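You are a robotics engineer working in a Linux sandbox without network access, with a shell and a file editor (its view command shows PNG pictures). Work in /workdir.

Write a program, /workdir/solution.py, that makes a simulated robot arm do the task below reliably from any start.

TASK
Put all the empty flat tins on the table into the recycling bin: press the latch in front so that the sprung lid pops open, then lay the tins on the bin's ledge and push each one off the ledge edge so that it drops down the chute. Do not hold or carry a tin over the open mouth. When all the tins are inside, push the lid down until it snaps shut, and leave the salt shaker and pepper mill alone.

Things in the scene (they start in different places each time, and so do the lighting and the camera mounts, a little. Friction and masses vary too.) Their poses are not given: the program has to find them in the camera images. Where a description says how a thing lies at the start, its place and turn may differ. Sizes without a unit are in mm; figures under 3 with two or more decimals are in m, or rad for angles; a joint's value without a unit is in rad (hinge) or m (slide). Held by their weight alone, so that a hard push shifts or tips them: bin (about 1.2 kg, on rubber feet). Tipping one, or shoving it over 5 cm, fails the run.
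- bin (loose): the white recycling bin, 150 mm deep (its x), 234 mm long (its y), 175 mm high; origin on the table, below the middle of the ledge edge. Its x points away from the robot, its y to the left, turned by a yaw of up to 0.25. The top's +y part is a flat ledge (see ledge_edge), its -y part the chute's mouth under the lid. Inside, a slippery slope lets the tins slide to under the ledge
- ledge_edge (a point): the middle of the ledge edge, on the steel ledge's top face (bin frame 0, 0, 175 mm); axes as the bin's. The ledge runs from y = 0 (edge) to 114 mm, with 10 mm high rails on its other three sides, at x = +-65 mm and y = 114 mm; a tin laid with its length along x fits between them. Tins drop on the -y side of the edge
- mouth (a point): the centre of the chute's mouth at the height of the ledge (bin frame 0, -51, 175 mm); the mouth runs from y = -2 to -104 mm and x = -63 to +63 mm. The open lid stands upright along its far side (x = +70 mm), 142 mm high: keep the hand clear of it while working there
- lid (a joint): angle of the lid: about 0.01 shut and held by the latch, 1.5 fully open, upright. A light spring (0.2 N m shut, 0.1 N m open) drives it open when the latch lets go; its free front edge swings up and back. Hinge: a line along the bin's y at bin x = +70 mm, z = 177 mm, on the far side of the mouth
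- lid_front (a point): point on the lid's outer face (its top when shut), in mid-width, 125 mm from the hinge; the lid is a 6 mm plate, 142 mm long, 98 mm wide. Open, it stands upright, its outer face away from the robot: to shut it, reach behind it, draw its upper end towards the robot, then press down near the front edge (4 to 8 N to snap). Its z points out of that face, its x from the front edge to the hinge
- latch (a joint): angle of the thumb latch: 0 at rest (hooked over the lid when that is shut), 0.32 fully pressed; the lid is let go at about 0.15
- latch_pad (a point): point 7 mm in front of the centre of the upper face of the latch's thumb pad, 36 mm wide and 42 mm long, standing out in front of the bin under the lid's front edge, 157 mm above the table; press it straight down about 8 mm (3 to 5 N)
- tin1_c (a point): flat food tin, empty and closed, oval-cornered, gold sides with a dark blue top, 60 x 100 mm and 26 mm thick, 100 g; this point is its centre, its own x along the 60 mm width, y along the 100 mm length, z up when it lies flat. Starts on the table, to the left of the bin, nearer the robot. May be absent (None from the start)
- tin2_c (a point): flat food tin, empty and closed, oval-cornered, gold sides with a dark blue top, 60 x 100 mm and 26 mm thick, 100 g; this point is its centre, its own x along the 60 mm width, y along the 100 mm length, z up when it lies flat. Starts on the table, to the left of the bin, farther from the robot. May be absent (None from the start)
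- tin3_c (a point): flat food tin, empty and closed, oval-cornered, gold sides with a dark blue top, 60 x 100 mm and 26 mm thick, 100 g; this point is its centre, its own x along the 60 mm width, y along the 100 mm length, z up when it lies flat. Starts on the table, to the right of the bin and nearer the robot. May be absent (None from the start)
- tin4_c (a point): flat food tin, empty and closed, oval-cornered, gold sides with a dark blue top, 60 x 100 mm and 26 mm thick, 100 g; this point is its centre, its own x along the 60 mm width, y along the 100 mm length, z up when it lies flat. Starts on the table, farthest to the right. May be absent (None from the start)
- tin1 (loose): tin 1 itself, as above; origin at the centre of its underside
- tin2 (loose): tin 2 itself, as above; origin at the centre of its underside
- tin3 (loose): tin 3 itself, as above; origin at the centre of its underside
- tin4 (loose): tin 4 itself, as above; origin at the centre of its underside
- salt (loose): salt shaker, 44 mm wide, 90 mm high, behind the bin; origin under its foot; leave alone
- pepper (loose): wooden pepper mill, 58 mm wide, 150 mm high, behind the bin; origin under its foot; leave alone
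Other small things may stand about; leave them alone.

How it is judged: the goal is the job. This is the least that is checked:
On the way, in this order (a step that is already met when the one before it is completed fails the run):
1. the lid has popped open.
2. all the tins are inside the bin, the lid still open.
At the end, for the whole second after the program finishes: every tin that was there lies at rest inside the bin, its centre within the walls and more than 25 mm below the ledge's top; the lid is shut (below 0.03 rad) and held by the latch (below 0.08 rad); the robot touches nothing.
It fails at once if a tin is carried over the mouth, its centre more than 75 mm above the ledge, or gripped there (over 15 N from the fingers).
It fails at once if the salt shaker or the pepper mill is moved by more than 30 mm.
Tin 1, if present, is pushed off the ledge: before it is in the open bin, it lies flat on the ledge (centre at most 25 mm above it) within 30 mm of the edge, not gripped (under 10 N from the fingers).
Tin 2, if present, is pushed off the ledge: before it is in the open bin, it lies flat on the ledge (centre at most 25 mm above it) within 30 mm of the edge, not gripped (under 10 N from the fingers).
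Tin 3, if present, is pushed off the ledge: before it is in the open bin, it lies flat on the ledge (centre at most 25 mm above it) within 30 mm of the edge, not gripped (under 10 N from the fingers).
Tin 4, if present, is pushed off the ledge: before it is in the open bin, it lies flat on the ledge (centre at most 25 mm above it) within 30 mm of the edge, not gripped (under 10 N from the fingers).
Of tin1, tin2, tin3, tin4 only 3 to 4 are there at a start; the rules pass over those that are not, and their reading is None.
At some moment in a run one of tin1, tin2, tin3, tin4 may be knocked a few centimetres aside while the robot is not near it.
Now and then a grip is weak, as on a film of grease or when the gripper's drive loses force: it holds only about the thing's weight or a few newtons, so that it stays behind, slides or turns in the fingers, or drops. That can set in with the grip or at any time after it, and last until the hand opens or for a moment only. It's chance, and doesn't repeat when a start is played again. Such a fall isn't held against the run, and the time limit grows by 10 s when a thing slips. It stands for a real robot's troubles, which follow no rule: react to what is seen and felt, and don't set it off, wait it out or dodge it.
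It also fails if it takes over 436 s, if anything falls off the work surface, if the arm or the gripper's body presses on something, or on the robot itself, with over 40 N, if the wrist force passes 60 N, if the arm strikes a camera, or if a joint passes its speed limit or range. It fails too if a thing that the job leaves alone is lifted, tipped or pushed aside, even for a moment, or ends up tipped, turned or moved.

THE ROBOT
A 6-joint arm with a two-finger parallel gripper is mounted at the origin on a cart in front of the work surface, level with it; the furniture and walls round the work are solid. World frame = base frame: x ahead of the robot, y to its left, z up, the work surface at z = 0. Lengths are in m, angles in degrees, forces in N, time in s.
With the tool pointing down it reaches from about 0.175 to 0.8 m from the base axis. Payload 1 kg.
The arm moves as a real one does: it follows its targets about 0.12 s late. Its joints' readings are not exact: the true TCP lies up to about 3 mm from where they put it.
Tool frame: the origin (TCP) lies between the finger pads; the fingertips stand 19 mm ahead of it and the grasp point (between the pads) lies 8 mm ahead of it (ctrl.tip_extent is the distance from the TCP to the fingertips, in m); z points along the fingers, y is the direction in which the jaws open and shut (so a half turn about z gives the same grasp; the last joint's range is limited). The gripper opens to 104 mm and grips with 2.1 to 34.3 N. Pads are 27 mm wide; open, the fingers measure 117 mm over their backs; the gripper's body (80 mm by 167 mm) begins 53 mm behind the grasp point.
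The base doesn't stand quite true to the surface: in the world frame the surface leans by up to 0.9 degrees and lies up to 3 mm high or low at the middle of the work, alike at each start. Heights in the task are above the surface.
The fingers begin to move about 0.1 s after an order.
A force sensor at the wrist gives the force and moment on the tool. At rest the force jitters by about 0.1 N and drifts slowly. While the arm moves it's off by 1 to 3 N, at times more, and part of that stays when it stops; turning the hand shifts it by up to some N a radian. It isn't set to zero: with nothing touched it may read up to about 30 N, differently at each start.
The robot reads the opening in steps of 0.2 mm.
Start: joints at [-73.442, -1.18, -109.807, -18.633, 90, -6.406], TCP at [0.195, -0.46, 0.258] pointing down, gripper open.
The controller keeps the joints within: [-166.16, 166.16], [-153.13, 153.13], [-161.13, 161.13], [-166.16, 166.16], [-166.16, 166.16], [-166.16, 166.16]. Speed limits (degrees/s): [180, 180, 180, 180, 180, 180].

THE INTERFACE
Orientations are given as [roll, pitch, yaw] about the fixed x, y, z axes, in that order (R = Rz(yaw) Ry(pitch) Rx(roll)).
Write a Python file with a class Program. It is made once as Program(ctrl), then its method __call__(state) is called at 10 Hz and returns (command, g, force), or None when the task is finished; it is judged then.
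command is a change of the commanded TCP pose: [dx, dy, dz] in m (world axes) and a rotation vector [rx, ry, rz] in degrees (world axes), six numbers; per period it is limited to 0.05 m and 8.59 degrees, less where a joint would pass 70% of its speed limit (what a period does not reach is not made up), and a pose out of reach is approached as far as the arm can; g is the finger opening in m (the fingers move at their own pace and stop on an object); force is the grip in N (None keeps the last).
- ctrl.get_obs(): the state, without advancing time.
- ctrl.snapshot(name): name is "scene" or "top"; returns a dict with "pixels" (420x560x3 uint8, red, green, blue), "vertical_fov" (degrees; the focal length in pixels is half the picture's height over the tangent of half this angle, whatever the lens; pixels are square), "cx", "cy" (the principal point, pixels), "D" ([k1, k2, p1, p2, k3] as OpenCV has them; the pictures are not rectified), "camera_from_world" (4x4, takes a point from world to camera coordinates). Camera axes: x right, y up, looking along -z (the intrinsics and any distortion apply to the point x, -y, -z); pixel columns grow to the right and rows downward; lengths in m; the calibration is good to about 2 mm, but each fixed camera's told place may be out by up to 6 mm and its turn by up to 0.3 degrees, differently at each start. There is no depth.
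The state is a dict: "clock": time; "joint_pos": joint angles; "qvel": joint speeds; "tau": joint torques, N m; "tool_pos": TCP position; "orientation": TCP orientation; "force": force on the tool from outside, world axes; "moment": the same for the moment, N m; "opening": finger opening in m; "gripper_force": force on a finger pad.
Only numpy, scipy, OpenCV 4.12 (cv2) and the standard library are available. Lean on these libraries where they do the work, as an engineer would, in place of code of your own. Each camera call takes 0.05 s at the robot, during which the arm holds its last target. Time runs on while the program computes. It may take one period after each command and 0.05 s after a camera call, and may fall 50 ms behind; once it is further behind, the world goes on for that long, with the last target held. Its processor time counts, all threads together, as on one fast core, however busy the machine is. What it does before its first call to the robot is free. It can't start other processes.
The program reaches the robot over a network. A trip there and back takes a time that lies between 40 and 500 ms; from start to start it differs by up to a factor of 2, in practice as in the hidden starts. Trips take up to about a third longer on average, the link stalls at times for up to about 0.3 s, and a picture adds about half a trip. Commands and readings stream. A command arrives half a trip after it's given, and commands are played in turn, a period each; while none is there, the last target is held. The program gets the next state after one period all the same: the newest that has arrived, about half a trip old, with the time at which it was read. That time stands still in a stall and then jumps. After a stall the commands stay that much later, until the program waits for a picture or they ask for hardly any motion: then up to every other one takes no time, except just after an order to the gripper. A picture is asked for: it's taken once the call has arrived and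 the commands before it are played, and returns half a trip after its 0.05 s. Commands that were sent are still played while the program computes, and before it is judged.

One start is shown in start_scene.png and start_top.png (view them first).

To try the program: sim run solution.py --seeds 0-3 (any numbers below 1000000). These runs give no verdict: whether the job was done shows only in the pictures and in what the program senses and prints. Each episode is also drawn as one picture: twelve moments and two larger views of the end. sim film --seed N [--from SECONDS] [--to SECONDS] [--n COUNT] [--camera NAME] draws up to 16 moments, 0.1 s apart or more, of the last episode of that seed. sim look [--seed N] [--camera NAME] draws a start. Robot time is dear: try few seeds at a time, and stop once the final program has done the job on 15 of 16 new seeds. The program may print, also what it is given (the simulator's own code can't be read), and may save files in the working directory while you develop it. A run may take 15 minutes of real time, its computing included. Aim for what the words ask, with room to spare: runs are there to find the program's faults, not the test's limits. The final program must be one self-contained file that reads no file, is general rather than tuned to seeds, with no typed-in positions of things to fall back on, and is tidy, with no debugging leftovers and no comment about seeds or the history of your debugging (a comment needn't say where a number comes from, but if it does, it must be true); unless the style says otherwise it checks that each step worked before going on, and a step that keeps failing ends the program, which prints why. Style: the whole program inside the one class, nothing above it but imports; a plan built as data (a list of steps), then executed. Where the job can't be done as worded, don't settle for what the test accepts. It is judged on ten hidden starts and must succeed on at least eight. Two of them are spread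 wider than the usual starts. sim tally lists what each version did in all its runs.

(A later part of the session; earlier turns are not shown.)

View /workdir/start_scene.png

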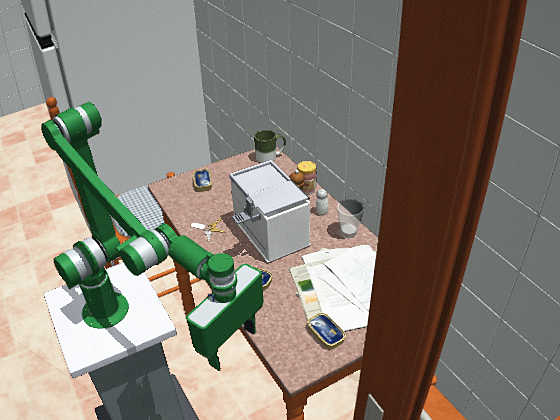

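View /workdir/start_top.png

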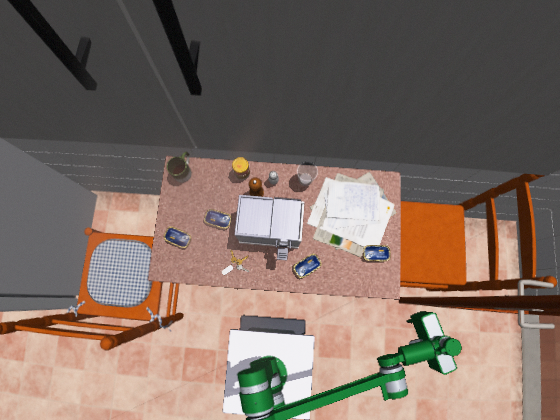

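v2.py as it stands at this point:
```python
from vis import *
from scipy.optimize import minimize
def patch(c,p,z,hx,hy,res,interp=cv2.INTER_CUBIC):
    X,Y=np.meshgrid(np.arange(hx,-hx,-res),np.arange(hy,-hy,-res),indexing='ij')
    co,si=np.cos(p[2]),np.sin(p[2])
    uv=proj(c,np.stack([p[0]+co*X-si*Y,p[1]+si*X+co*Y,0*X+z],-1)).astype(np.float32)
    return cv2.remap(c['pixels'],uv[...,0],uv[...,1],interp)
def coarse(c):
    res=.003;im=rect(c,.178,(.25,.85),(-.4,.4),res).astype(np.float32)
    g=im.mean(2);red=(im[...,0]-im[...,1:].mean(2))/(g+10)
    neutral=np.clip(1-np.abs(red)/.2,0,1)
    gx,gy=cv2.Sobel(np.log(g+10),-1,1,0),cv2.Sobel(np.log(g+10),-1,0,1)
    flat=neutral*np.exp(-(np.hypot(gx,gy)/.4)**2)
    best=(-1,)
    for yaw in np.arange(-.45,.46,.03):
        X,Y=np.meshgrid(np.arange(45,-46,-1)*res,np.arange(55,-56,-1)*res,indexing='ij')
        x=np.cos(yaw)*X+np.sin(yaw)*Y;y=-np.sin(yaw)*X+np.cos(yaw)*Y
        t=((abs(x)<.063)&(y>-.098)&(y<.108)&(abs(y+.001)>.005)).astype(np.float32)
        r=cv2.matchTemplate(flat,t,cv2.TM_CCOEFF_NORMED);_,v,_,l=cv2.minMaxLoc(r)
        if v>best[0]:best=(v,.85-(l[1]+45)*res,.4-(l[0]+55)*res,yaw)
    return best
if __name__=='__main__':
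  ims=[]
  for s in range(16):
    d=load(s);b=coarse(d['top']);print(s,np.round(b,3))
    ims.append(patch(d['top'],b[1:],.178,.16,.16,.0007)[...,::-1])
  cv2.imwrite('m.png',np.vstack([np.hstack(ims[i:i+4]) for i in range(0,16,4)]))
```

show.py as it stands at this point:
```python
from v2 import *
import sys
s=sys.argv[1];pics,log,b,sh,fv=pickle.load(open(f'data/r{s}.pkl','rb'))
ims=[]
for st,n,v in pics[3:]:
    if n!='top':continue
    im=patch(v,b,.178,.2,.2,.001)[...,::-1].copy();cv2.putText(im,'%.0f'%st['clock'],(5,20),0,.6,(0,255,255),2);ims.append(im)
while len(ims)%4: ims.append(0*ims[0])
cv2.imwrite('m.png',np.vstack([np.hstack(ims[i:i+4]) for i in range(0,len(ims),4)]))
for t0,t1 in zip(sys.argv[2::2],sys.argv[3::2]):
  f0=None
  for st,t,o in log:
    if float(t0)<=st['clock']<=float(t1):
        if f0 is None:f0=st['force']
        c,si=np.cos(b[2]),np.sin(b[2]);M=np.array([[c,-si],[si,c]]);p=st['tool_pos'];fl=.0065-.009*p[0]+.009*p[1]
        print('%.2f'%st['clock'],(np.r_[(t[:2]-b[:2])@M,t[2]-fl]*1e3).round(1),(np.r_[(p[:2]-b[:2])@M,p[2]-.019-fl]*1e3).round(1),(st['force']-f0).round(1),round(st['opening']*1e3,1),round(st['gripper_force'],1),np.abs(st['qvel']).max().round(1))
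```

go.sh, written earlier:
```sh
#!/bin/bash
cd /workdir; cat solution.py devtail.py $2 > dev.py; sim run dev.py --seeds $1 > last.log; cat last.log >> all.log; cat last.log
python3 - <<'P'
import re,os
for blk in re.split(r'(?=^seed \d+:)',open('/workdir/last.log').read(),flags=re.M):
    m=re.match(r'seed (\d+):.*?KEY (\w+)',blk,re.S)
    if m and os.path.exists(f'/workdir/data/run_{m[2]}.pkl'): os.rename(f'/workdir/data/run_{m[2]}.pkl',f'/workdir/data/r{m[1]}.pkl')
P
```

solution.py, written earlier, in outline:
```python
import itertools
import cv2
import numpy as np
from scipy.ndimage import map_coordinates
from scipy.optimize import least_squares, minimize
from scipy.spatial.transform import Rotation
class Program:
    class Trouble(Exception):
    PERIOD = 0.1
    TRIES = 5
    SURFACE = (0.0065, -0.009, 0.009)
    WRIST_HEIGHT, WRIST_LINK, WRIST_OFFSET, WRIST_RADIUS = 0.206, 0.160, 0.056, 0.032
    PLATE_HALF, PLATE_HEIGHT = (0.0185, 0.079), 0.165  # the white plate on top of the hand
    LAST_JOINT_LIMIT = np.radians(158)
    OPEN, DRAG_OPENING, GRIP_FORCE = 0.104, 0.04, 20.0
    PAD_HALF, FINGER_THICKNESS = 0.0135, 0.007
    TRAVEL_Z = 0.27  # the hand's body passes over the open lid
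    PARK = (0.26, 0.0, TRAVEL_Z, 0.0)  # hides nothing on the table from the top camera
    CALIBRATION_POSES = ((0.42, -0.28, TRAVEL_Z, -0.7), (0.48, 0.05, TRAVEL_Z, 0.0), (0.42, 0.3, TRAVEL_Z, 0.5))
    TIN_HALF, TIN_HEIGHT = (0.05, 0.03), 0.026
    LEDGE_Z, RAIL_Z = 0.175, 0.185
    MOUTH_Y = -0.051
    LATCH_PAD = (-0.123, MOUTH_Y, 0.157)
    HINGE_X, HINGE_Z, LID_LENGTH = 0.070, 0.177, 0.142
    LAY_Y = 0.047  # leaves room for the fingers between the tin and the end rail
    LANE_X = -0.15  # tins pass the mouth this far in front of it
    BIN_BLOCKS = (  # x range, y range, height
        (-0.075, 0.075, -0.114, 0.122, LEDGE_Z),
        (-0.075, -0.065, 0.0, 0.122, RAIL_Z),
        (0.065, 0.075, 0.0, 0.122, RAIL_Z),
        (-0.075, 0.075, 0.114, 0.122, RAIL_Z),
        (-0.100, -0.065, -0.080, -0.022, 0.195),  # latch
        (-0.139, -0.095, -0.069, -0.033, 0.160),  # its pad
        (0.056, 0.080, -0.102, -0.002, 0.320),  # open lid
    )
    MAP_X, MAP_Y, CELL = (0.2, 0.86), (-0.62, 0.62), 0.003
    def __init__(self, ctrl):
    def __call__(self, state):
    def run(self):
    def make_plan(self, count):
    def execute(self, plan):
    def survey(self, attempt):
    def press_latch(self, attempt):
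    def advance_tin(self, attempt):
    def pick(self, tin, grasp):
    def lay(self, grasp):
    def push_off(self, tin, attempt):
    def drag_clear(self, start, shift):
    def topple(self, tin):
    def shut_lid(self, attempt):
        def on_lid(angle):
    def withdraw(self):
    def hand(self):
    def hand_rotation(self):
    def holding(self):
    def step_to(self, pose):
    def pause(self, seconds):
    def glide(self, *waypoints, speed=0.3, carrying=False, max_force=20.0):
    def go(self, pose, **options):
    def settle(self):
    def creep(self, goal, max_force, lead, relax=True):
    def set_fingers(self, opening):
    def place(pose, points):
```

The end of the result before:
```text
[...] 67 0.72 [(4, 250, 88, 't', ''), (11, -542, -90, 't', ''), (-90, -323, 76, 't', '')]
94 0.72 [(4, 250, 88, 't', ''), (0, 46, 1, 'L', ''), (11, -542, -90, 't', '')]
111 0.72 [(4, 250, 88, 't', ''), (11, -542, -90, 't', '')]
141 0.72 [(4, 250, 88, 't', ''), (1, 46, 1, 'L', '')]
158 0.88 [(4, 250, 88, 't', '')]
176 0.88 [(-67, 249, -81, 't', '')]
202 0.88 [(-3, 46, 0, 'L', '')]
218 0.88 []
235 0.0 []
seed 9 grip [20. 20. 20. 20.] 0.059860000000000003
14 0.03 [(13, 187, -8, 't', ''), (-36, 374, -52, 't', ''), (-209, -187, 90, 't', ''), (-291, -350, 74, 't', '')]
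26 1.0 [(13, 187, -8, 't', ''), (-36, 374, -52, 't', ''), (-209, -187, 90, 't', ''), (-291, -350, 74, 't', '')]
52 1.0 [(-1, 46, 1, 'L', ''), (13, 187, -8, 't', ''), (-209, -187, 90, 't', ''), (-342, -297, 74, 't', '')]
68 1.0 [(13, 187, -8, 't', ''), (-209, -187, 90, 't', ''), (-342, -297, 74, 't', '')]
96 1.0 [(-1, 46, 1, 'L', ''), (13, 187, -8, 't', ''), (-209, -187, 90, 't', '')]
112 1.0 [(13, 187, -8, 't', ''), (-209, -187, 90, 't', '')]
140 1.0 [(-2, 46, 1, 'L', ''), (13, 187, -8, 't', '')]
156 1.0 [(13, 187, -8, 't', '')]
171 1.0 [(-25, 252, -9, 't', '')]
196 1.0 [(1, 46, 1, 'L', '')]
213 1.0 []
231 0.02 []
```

```bash
cd /workdir; sed -i 's/else -1)\*-1/else -1)/' t_drop.py; ./go.sh 6,8,11 t_drop.py | grep -v "creep False"
```

```text
seed 6: ran (236.88 s, 1.02 s of it while the program computed)
  peaks (forces smoothed over 0.04 s; joint_speed as a share of its limit): {'wrist_N': 17.57, 'joint_speed': 0.54}
  printed:
      0.0 s: find the bin and the tins
    KEY 00735b93
       cal 3 [ 0.   1.8 -1.5 -0.8 -0.1 -0.8] [array([ 0.02, -0.05]), array([-0.19,  0.09]), array([ 0.13, -0.04])]
          see [(-65, 329, -77, 't', ''), (-101, -317, 85, 't', ''), (-140, -508, 75, 't', '')] False
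     13.0 s: open the lid
          creep True [-122.6  -51.   152.2] [-2.9  0.1  5.5] 4.3
          see [(-53, 390, -80, 't', ''), (-101, -317, 85, 't', ''), (-140, -508, 75, 't', '')] True
     23.3 s: lay tin 1 of 3 on the ledge
       TEST drop (0, 75, 0.16)
          see [(-53, 390, -80, 't', ''), (-101, -317, 84, 't', ''), (-101, -425, 37, 't', 'EDGE')] True
     50.8 s: lay tin 1 of 3 on the ledge (try 2)
          creep True [  0.9  47.3 183.7] [-0.5 -0.3  4.9] 4.2
          see [(0, 46, 0, 'L', ''), (-53, 390, -80, 't', ''), (-102, -425, 36, 't', 'EDGE')] True
     77.2 s: push tin 1 of 3 off the ledge
          see [(-53, 390, -80, 't', ''), (-101, -425, 37, 't', 'EDGE')] True
     91.1 s: lay tin 2 of 3 on the ledge
       TEST drop (0, 60, 0.085)
          see [(-72, 204, 22, 't', ''), (-101, -425, 37, 't', 'EDGE')] True
    120.2 s: lay tin 2 of 3 on the ledge (try 2)
          creep True [ 18.9  46.8 183.3] [-0.8 -0.5  5.2] 4.1
          see [(0, 46, 1, 'L', ''), (-102, -425, 36, 't', 'EDGE')] True
    141.7 s: push tin 2 of 3 off the ledge
          see [(-102, -425, 36, 't', 'EDGE')] True
    155.7 s: lay tin 3 of 3 on the ledge
             a tin stands on its side: tipping it over
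          see [(-85, -447, 36, 't', '')] True
    168.9 s: lay tin 3 of 3 on the ledge (try 2)
       TEST drop on ledge
          see [(-18, 66, 43, 'L', '')] True
    187.5 s: lay tin 3 of 3 on the ledge (try 3)
          creep True [  0.9  46.8 188.1] [-1.2 -0.8  5.6] 4.6
          see [(1, 48, 1, 'L', '')] True
    207.3 s: push tin 3 of 3 off the ledge
          see [] True
    221.1 s: shut the lid
          creep True [-37.8 -51.  181.9] [-12.4  -0.6  12.4] 4.4
          see [] False
    done: the tins are in the bin and the lid is shut
seed 8: ran (180.62 s, 1.13 s of it while the program computed)
  peaks (forces smoothed over 0.04 s; joint_speed as a share of its limit): {'wrist_N': 21.82, 'joint_speed': 0.46}
  printed:
      0.0 s: find the bin and the tins
    KEY 0310b4f1
       cal 3 [ 0.1  1.9 -1.5 -0.7 -0.1 -4.2] [array([-0.02, -0.21]), array([-0.12,  0.13]), array([0.1 , 0.09])]
          see [(-45, 300, 69, 't', ''), (-152, -243, -84, 't', ''), (-197, -457, -84, 't', '')] False
     12.4 s: open the lid
          creep True [-122.4  -51.   150.4] [-2.7  0.3  5.8] 4.6
          see [(-45, 300, 69, 't', ''), (-152, -243, -85, 't', ''), (-179, -384, -83, 't', '')] True
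     22.8 s: lay tin 1 of 3 on the ledge
       TEST drop (0, 75, 0.16)
          see [(-152, -244, -85, 't', ''), (-179, -384, -83, 't', ''), (-30, 158, -8, 't', 'EDGE')] True
     47.8 s: lay tin 1 of 3 on the ledge (try 2)
          creep True [  0.7  46.6 182.6] [-0.2 -0.1  4.6] 4.3
          see [(1, 47, 1, 'L', ''), (-152, -243, -85, 't', ''), (-30, 158, -8, 't', 'EDGE')] True
     73.1 s: push tin 1 of 3 off the ledge
          see [(-152, -244, -84, 't', ''), (-32, 158, -8, 't', 'EDGE')] True
     87.4 s: lay tin 2 of 3 on the ledge
       TEST drop (0, 60, 0.085)
          see [(-133, -430, -57, 't', ''), (-32, 158, -8, 't', 'EDGE')] True
    112.3 s: lay tin 2 of 3 on the ledge (try 2)
          creep True [-132.8 -430.    25.8] [-9.9  5.1 12.6] 2.6
             a finger met something on the way down
          see [(-134, -429, -57, 't', ''), (-33, 159, -8, 't', 'EDGE')] True
    122.2 s: lay tin 2 of 3 on the ledge (try 3)
          creep True [-133.2 -429.6   25.8] [-8.9  3.2 11.4] 2.1
             a finger met something on the way down
          see [(-133, -430, -57, 't', ''), (-33, 159, -8, 't', 'EDGE')] True
    131.6 s: lay tin 2 of 3 on the ledge (try 4)
          creep True [-132.8 -430.    25.9] [-8.3  4.7 11.5] 2.1
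             a finger met something on the way down
          see [(-133, -430, -57, 't', ''), (-33, 159, -8, 't', 'EDGE')] True
    141.0 s: lay tin 2 of 3 on the ledge (try 5)
          creep True [-133.  -429.9   25.9] [-7.6  3.3  9.1] 2.1
             a finger met something on the way down
          see [(-133, -430, -57, 't', ''), (-32, 158, -8, 't', 'EDGE')] True
    150.3 s: lay tin 2 of 3 on the ledge (try 6)
          creep True [-132.8 -430.1   25.8] [-10.4   4.7  12.6] 2.1
             a finger met something on the way down
          see [(-133, -429, -57, 't', ''), (-32, 158, -8, 't', 'EDGE')] True
    159.8 s: lay tin 2 of 3 on the ledge (try 7)
          creep True [-133.2 -429.7   25.9] [-7.3  3.6  9.8] 2.1
             a finger met something on the way down
          see [(-134, -429, -57, 't', ''), (-33, 159, -8, 't', 'EDGE')] True
    169.1 s: lay tin 2 of 3 on the ledge (try 8)
          creep True [-133.2 -429.6   25.9] [-8.3  4.2 11.2] 2.1
             a finger met something on the way down
          see [(-134, -429, -57, 't', ''), (-33, 159, -8, 't', 'EDGE')] True
    giving up: could not lay tin 2 of 3 on the ledge in 8 tries
seed 11: ran (187.47 s, 1.48 s of it while the program computed)
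  peaks (forces smoothed over 0.04 s; joint_speed as a share of its limit): {'wrist_N': 22.26, 'joint_speed': 0.5}
  printed:
      0.0 s: find the bin and the tins
    KEY 001ff7c2
       cal 3 [ 3.6  1.2  0.7 -0.6  2.7 -2.4] [array([ 0.05, -0.22]), array([-0.05,  0.23]), array([-0.01, -0.07])]
          see [(-42, 271, -81, 't', ''), (-255, 243, 64, 't', ''), (-115, -394, 87, 't', '')] False
     13.1 s: open the lid
          creep True [-122.5  -51.   150.7] [-3.6  0.3  5.6] 5.0
          see [(-42, 271, -81, 't', ''), (-81, -377, 87, 't', ''), (-255, 243, 64, 't', '')] True
     23.9 s: lay tin 1 of 3 on the ledge
       TEST drop (0, 75, 0.16)
          see [(-43, 271, -81, 't', ''), (-65, -370, 86, 't', ''), (-160, 76, 89, 't', '')] True
     48.4 s: lay tin 1 of 3 on the ledge (try 2)
          creep True [  0.9  47.3 183.7] [-1.6 -0.4  6. ] 4.4
          see [(-2, 46, 0, 'L', ''), (-65, -370, 86, 't', ''), (-160, 76, 88, 't', '')] True
     73.7 s: push tin 1 of 3 off the ledge
          see [(-65, -370, 86, 't', ''), (-160, 76, 88, 't', '')] True
     88.2 s: lay tin 2 of 3 on the ledge
       TEST drop (0, 60, 0.085)
          see [(-11, -335, -33, 't', ''), (-160, 76, 88, 't', '')] True
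    116.4 s: lay tin 2 of 3 on the ledge (try 2)
          creep True [ -10.6 -335.7   25.9] [-9.   4.4 12.1] 2.3
             a finger met something on the way down
          see [(-11, -336, -33, 't', ''), (-160, 76, 88, 't', '')] True
    126.1 s: lay tin 2 of 3 on the ledge (try 3)
          creep True [ -10.6 -335.7   25.9] [-7.5  3.9 10.5] 2.2
             a finger met something on the way down
          see [(-11, -335, -33, 't', ''), (-160, 76, 88, 't', '')] True
    135.7 s: lay tin 2 of 3 on the ledge (try 4)
          creep True [ -10.6 -335.7   25.8] [-9.9  3.9 12. ] 2.3
             a finger met something on the way down
          see [(-11, -335, -33, 't', ''), (-160, 76, 88, 't', '')] True
    145.8 s: lay tin 2 of 3 on the ledge (try 5)
          creep True [ -10.5 -335.7   25.8] [-9.6  4.  12.6] 2.2
             a finger met something on the way down
          see [(-11, -335, -33, 't', ''), (-160, 76, 88, 't', '')] True
    155.7 s: lay tin 2 of 3 on the ledge (try 6)
          creep True [ -10.6 -335.7   25.9] [-8.7  4.2 11.2] 2.4
             a finger met something on the way down
          see [(-11, -335, -33, 't', ''), (-160, 76, 88, 't', '')] True
    165.8 s: lay tin 2 of 3 on the ledge (try 7)
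          creep True [ -10.8 -335.7   25.9] [-7.1  3.4 10.1] 2.2
             a finger met something on the way down
          see [(-11, -335, -33, 't', ''), (-160, 76, 88, 't', '')] True
    175.6 s: lay tin 2 of 3 on the ledge (try 8)
          creep True [ -10.6 -335.7   25.8] [-10.    4.6  12.6] 2.3
             a finger met something on the way down
          see [(-11, -335, -33, 't', ''), (-160, 76, 89, 't', '')] True
    giving up: could not lay tin 2 of 3 on the ledge in 8 tries
seed 6 drawn, picture: /workdir/pics/film_26_6.png
seed 8 drawn, picture: /workdir/pics/film_26_8.png
seed 11 drawn, picture: /workdir/pics/film_26_11.png
3 run
```

```bash
cd /workdir; cat > v7.py <<'E'
from v2 import *
import sys
from solution import Program
class C: tip_extent=.019
ims=[]
for a in sys.argv[1:]:
    s,t=a.split(':');pics,log,b,sh,fv=pickle.load(open(f'data/r{s}.pkl','rb'));P=Program(C());P.bin=b;P.camera_shift=sh;P.first_view=fv
    v=min([p for p in pics if p[1]=='top'],key=lambda p:abs(p[0]['clock']-float(t)))[2]
    S=4;im=cv2.resize(v['pixels'][...,::-1],None,fx=S,fy=S,interpolation=cv2.INTER_CUBIC)
    for t in P.find_tins(v):
        o=P.place(t['pose'],P.outline((.05,.03 if t['flat'] else .013),.012));uv=P.project(v,np.c_[o,P.floor(o)+t['top']])
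        for q in uv[::2]: cv2.circle(im,tuple(((q+.5)*S).astype(int).tolist()),1,(0,255,0),-1)
    c=(P.project(v,np.array([[.52,0,0]]))[0]*S).astype(int);ims.append(im[c[1]-240:c[1]+240,c[0]-500:c[0]+480])
if len(ims)%2: ims.append(0*ims[0])
cv2.imwrite('m.png',np.vstack([np.hstack(ims[i:i+2]) for i in range(0,len(ims),2)]))
E
python3 v7.py 6:51 6:120 6:169 6:187 8:112 11:116
```

View /workdir/m.png

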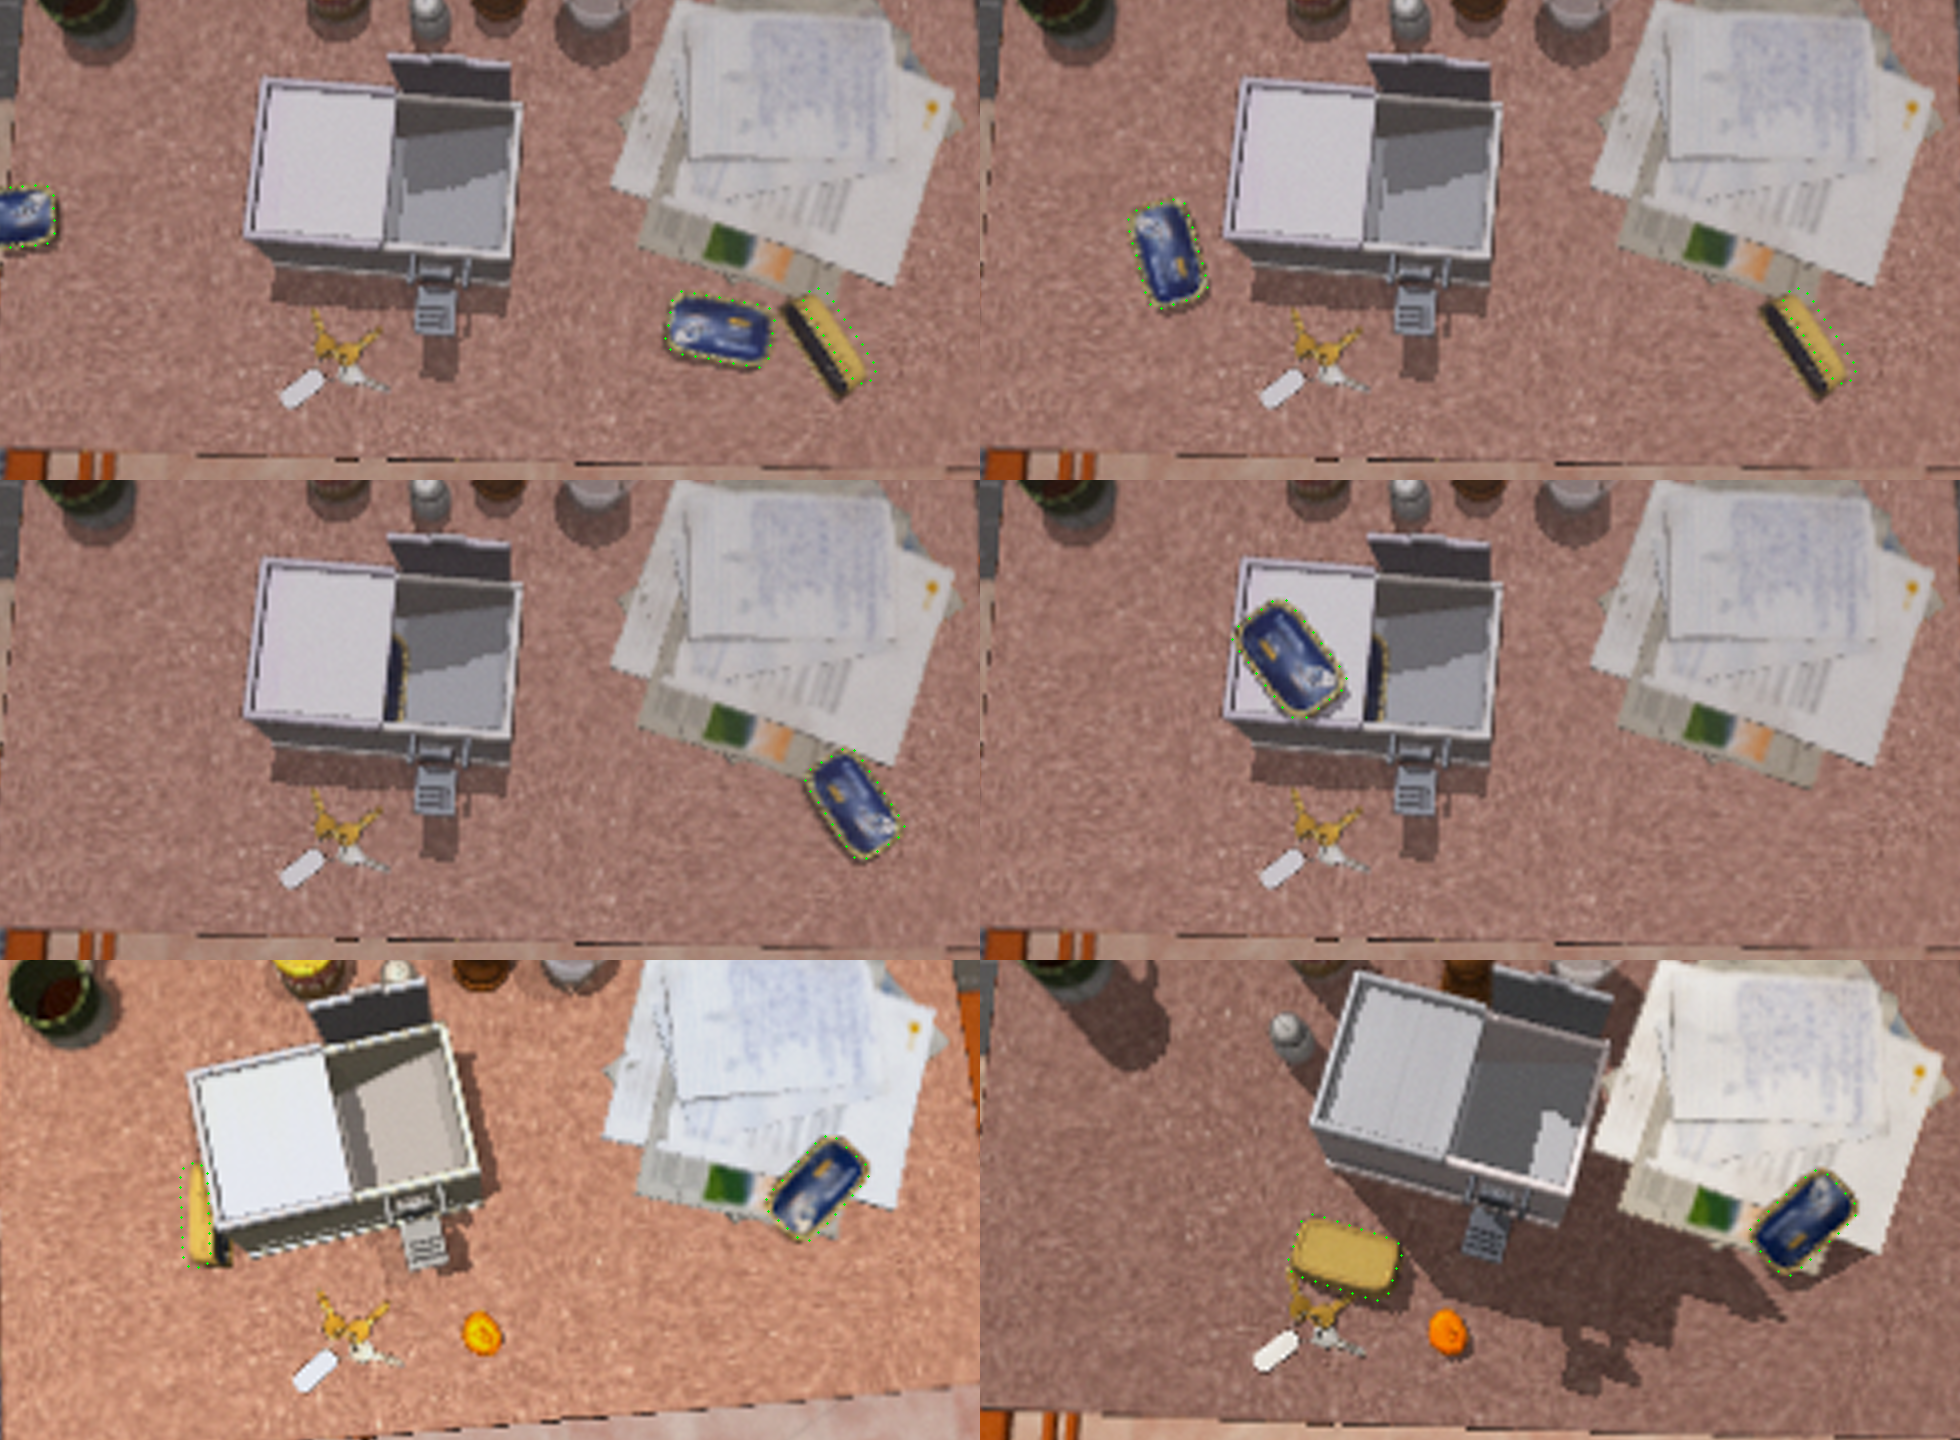

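```bash
cd /workdir; python3 show.py 8 115.5 120 | awk 'NR%3==0'; python3 - <<'E'
import pickle
pics,log,b,sh,fv=pickle.load(open('data/r8.pkl','rb'))
for st,t,o in log:
    if 118<st['clock']<118.3: print(t,o,st['orientation'],st['joint_pos'],st['moment'])
    if 116<st['clock']<116.2: print(st['moment'],st['force'])
E
sim film --seed 8 --from 106 --to 119 --n 4 --camera scene
```

```text
115.90 [-133.2 -429.6   36. ] [-132.2 -429.4   42.4] [1.4 0.6 0.2] 103.8 0.0 9.9
116.22 [-133.2 -429.6   35.1] [-132.3 -429.3   36.6] [1.1 0.8 0.4] 103.8 0.0 0.4
116.53 [-133.2 -429.6   32.7] [-133.1 -429.7   36.2] [ 1.2  1.  -0. ] 103.8 0.0 0.2
116.65 [-133.2 -429.6   32.1] [-133.1 -429.7   35.6] [ 0.9  0.9 -0.1] 103.8 0.0 0.9
117.13 [-133.2 -429.6   29.8] [-133.1 -429.7   33.3] [0.7 1.  0.2] 103.8 0.0 0.6
117.43 [-133.2 -429.6   28.5] [-133.1 -429.7   32. ] [ 0.7  1.  -0.1] 103.8 0.0 0.9
117.73 [-133.2 -429.6   26.3] [-133.2 -429.6   29.8] [ 0.4  0.9 -0.3] 103.8 0.0 0.8
118.03 [-133.2 -429.6   25. ] [-133.1 -429.7   28.5] [ 1.   0.9 -0.3] 103.8 0.0 0.9
118.33 [-133.2 -429.6   23. ] [-133.1 -429.6   26.5] [0.2 1.  0.6] 103.8 0.3 2.6
118.46 [-133.2 -429.6   22.7] [-133.  -429.8   26.2] [-0.5  1.3  1.8] 103.8 0.9 3.0
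118.92 [-133.2 -429.6   45.3] [-132.7 -430.1   25.7] [-11.2   7.   15.4] 103.6 7.9 0.5
119.22 [-133.2 -429.6  130.9] [-133.2 -429.7   26.2] [0.6 0.4 2.4] 103.6 1.0 4.3
119.54 [-133.2 -429.6  228.5] [-134.8 -429.1   68.7] [ 1.8 -1.4 -0.7] 103.8 0.0 37.8
119.83 [-133.2 -429.6  270.8] [-133.3 -429.7  159.6] [ 1.5  1.2 -0. ] 103.8 0.0 51.3
[ 0.23528407  0.03421235 -0.00071609] [-0.85335751  1.10020108 13.21953144]
[ 0.25193023  0.01715975 -0.00593679] [ 0.3326093   0.76547461 14.37746076]
[ 0.50613025 -0.30604989  0.02420951 -0.83977672] 0.104 [-1.79997276e+02 -2.00885297e-02 -4.81060045e+01] [ -36.57122869   32.36621844 -106.24157777  -48.62802372   89.99865203
   11.53477512] [0.24087682 0.02329024 0.00284926]
[ 0.50613025 -0.30604989  0.02340497 -0.83977672] 0.104 [-1.79997278e+02 -1.69770149e-02 -4.81067516e+01] [ -36.5719232    32.46670591 -106.25228008  -48.73616435   89.99927186
   11.53482786] [ 2.42434694e-01  2.58068098e-02 -1.88417298e-04]
[ 0.50613025 -0.30604989  0.02280833 -0.83977672] 0.104 [-1.79998726e+02 -1.14621870e-02 -4.81052332e+01] [ -36.57110104   32.54025728 -106.25966731  -48.81141012   89.99895672
   11.53413195] [0.24031882 0.02158427 0.00365736]
picture: /workdir/pics/part_0_8.png
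```

```bash
cd /workdir; python3 - <<'E'
import pickle,numpy as np
from scipy.spatial.transform import Rotation as R
for s,t0,t1 in((8,116,119.2),(11,120,123.5)):
  pics,log,b,sh,fv=pickle.load(open(f'data/r{s}.pkl','rb'))
  L=[st for st,t,o in log if t0+.8<st['clock']<t1]
  a=L[0];k=max(L,key=lambda st:st['force'][2]);Rm=R.from_euler('xyz',k['orientation'],degrees=True).as_matrix()
  print(Rm.T@(k['force']-a['force']),Rm.T@(k['moment']-a['moment']),k['tool_pos'],k['orientation'])
E
python3 -c "
import cv2;im=cv2.imread('/workdir/pics/part_0_8.png');print(im.shape)"
```

View /workdir/pics/part_0_8.png

```text
[-13.1932828    5.15725356 -16.08361951] [-0.06556558 -2.5224101  -0.74057876] [ 0.5066457  -0.30650916  0.0438212 ] [-179.66981262   -0.18919365  -47.75338863]
[-13.2638732    4.70903772 -16.40345457] [ 0.01805491 -2.5632249  -0.75820283] [ 0.50788226 -0.30671447  0.04381859] [-179.6604589    -0.19323935  -46.16433489]
(900, 1200, 3)
```

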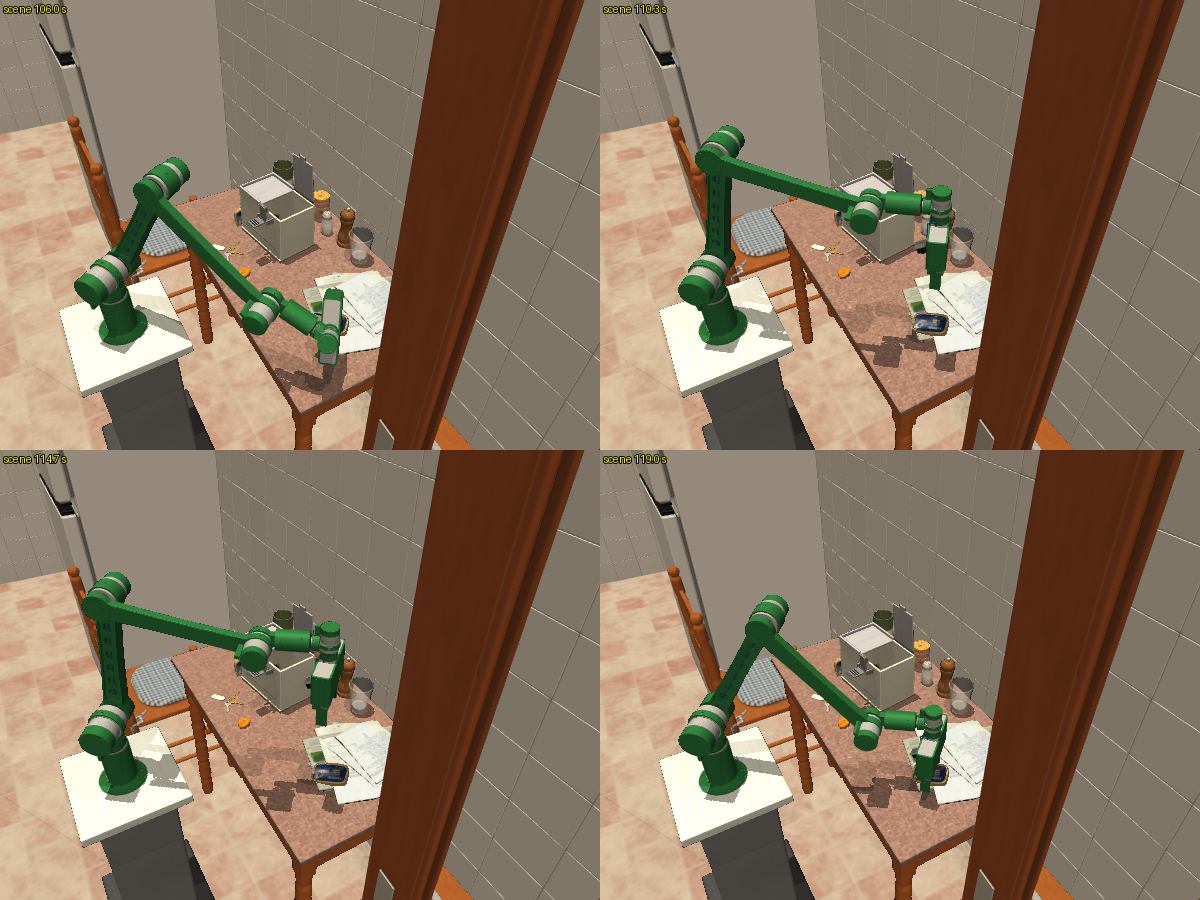

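```bash
cd /workdir; cat > t_paper.py <<'E'
_P2=Program
class Program(_P2):
    def make_plan(s,n):
        s.ok=False
        return [('probe',s.probe,lambda:s.ok)]
    def probe(s,a):
        s.ok=True;s.opening=0.0
        pts=[(.47,-.22),(.49,-.22),(.51,-.22),(.53,-.22),(.53,-.17),(.6,-.17),(.62,-.3),(.52,-.3),(.49,-.3),(.47,-.3),(.45,-.3),(.47,-.37),(.49,-.37),(.51,-.37),(.48,-.42),(.52,-.43),(.56,-.44)]
        for x,y in pts:
            p=np.array([x,y,s.floor([x,y]),np.pi/2-.01])
            yield from s.glide(s.raised(p,.05 if s.target[2]<.1 else .27))
            yield from s.go(s.raised(p,p[2]+.034))
            r=yield from _Base.creep(s,s.raised(p,p[2]+.005),max_force=3,lead=.0035)
            print('   P',x,y,r,round((s.hand()[2]-p[2])*1e3,1))
            yield from s.glide(s.raised(p,.05))
E
./go.sh 5 t_paper.py; python3 - <<'E'
from v2 import *
d=load(5);rows=[]
for n in('top','scene'):
    r=[]
    for z in(0,.013,.026):
        im=rect(d[n],z-.001,(.4,.82),(-.52,-.08),.0007)[...,::-1].copy()
        for x in np.arange(.45,.82,.05):
            for y in np.arange(-.5,-.08,.05): cv2.circle(im,(int((-.08-y)/.0007),int((.82-x)/.0007)),2,(0,0,255) if abs(x-.5)<.001 or abs(y+.3)<.001 else (255,0,0),-1)
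        r.append(im)
    rows.append(np.hstack(r))
cv2.imwrite('m.png',np.vstack(rows))
E
```

View /workdir/m.png

```text
seed 5: ran (121.26 s, 0.27 s of it while the program computed)
  peaks (forces smoothed over 0.04 s; joint_speed as a share of its limit): {'wrist_N': 18.59, 'joint_speed': 0.49}
  printed:
      0.0 s: find the bin and the tins
    KEY 0164be80
       cal 3 [-0.1  0.6  3.1  0.2  0.2 -5.2] [array([ 0.12, -0.26]), array([-0.05,  0.08]), array([-0.09,  0.18])]
          see [(4, 326, 48, 't', ''), (-98, 226, 51, 't', ''), (-124, -442, 82, 't', '')] False
     12.3 s: probe
       P 0.47 -0.22 False 5.2
       P 0.49 -0.22 False 5.6
       P 0.51 -0.22 False 5.5
       P 0.53 -0.22 False 5.5
       P 0.53 -0.17 False 5.6
       P 0.6 -0.17 True 26.3
       P 0.62 -0.3 True 26.4
       P 0.52 -0.3 False 5.4
       P 0.49 -0.3 False 5.6
       P 0.47 -0.3 False 5.4
       P 0.45 -0.3 False 5.3
       P 0.47 -0.37 False 5.4
       P 0.49 -0.37 False 5.3
       P 0.51 -0.37 False 5.7
       P 0.48 -0.42 False 5.3
       P 0.52 -0.43 False 5.4
       P 0.56 -0.44 True 25.9
          see [(4, 326, 48, 't', ''), (-99, 225, 52, 't', ''), (-102, -476, 82, 't', '')] False
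    done: the tins are in the bin and the lid is shut
seed 5 drawn, picture: /workdir/pics/film_27_5.png
1 run
```

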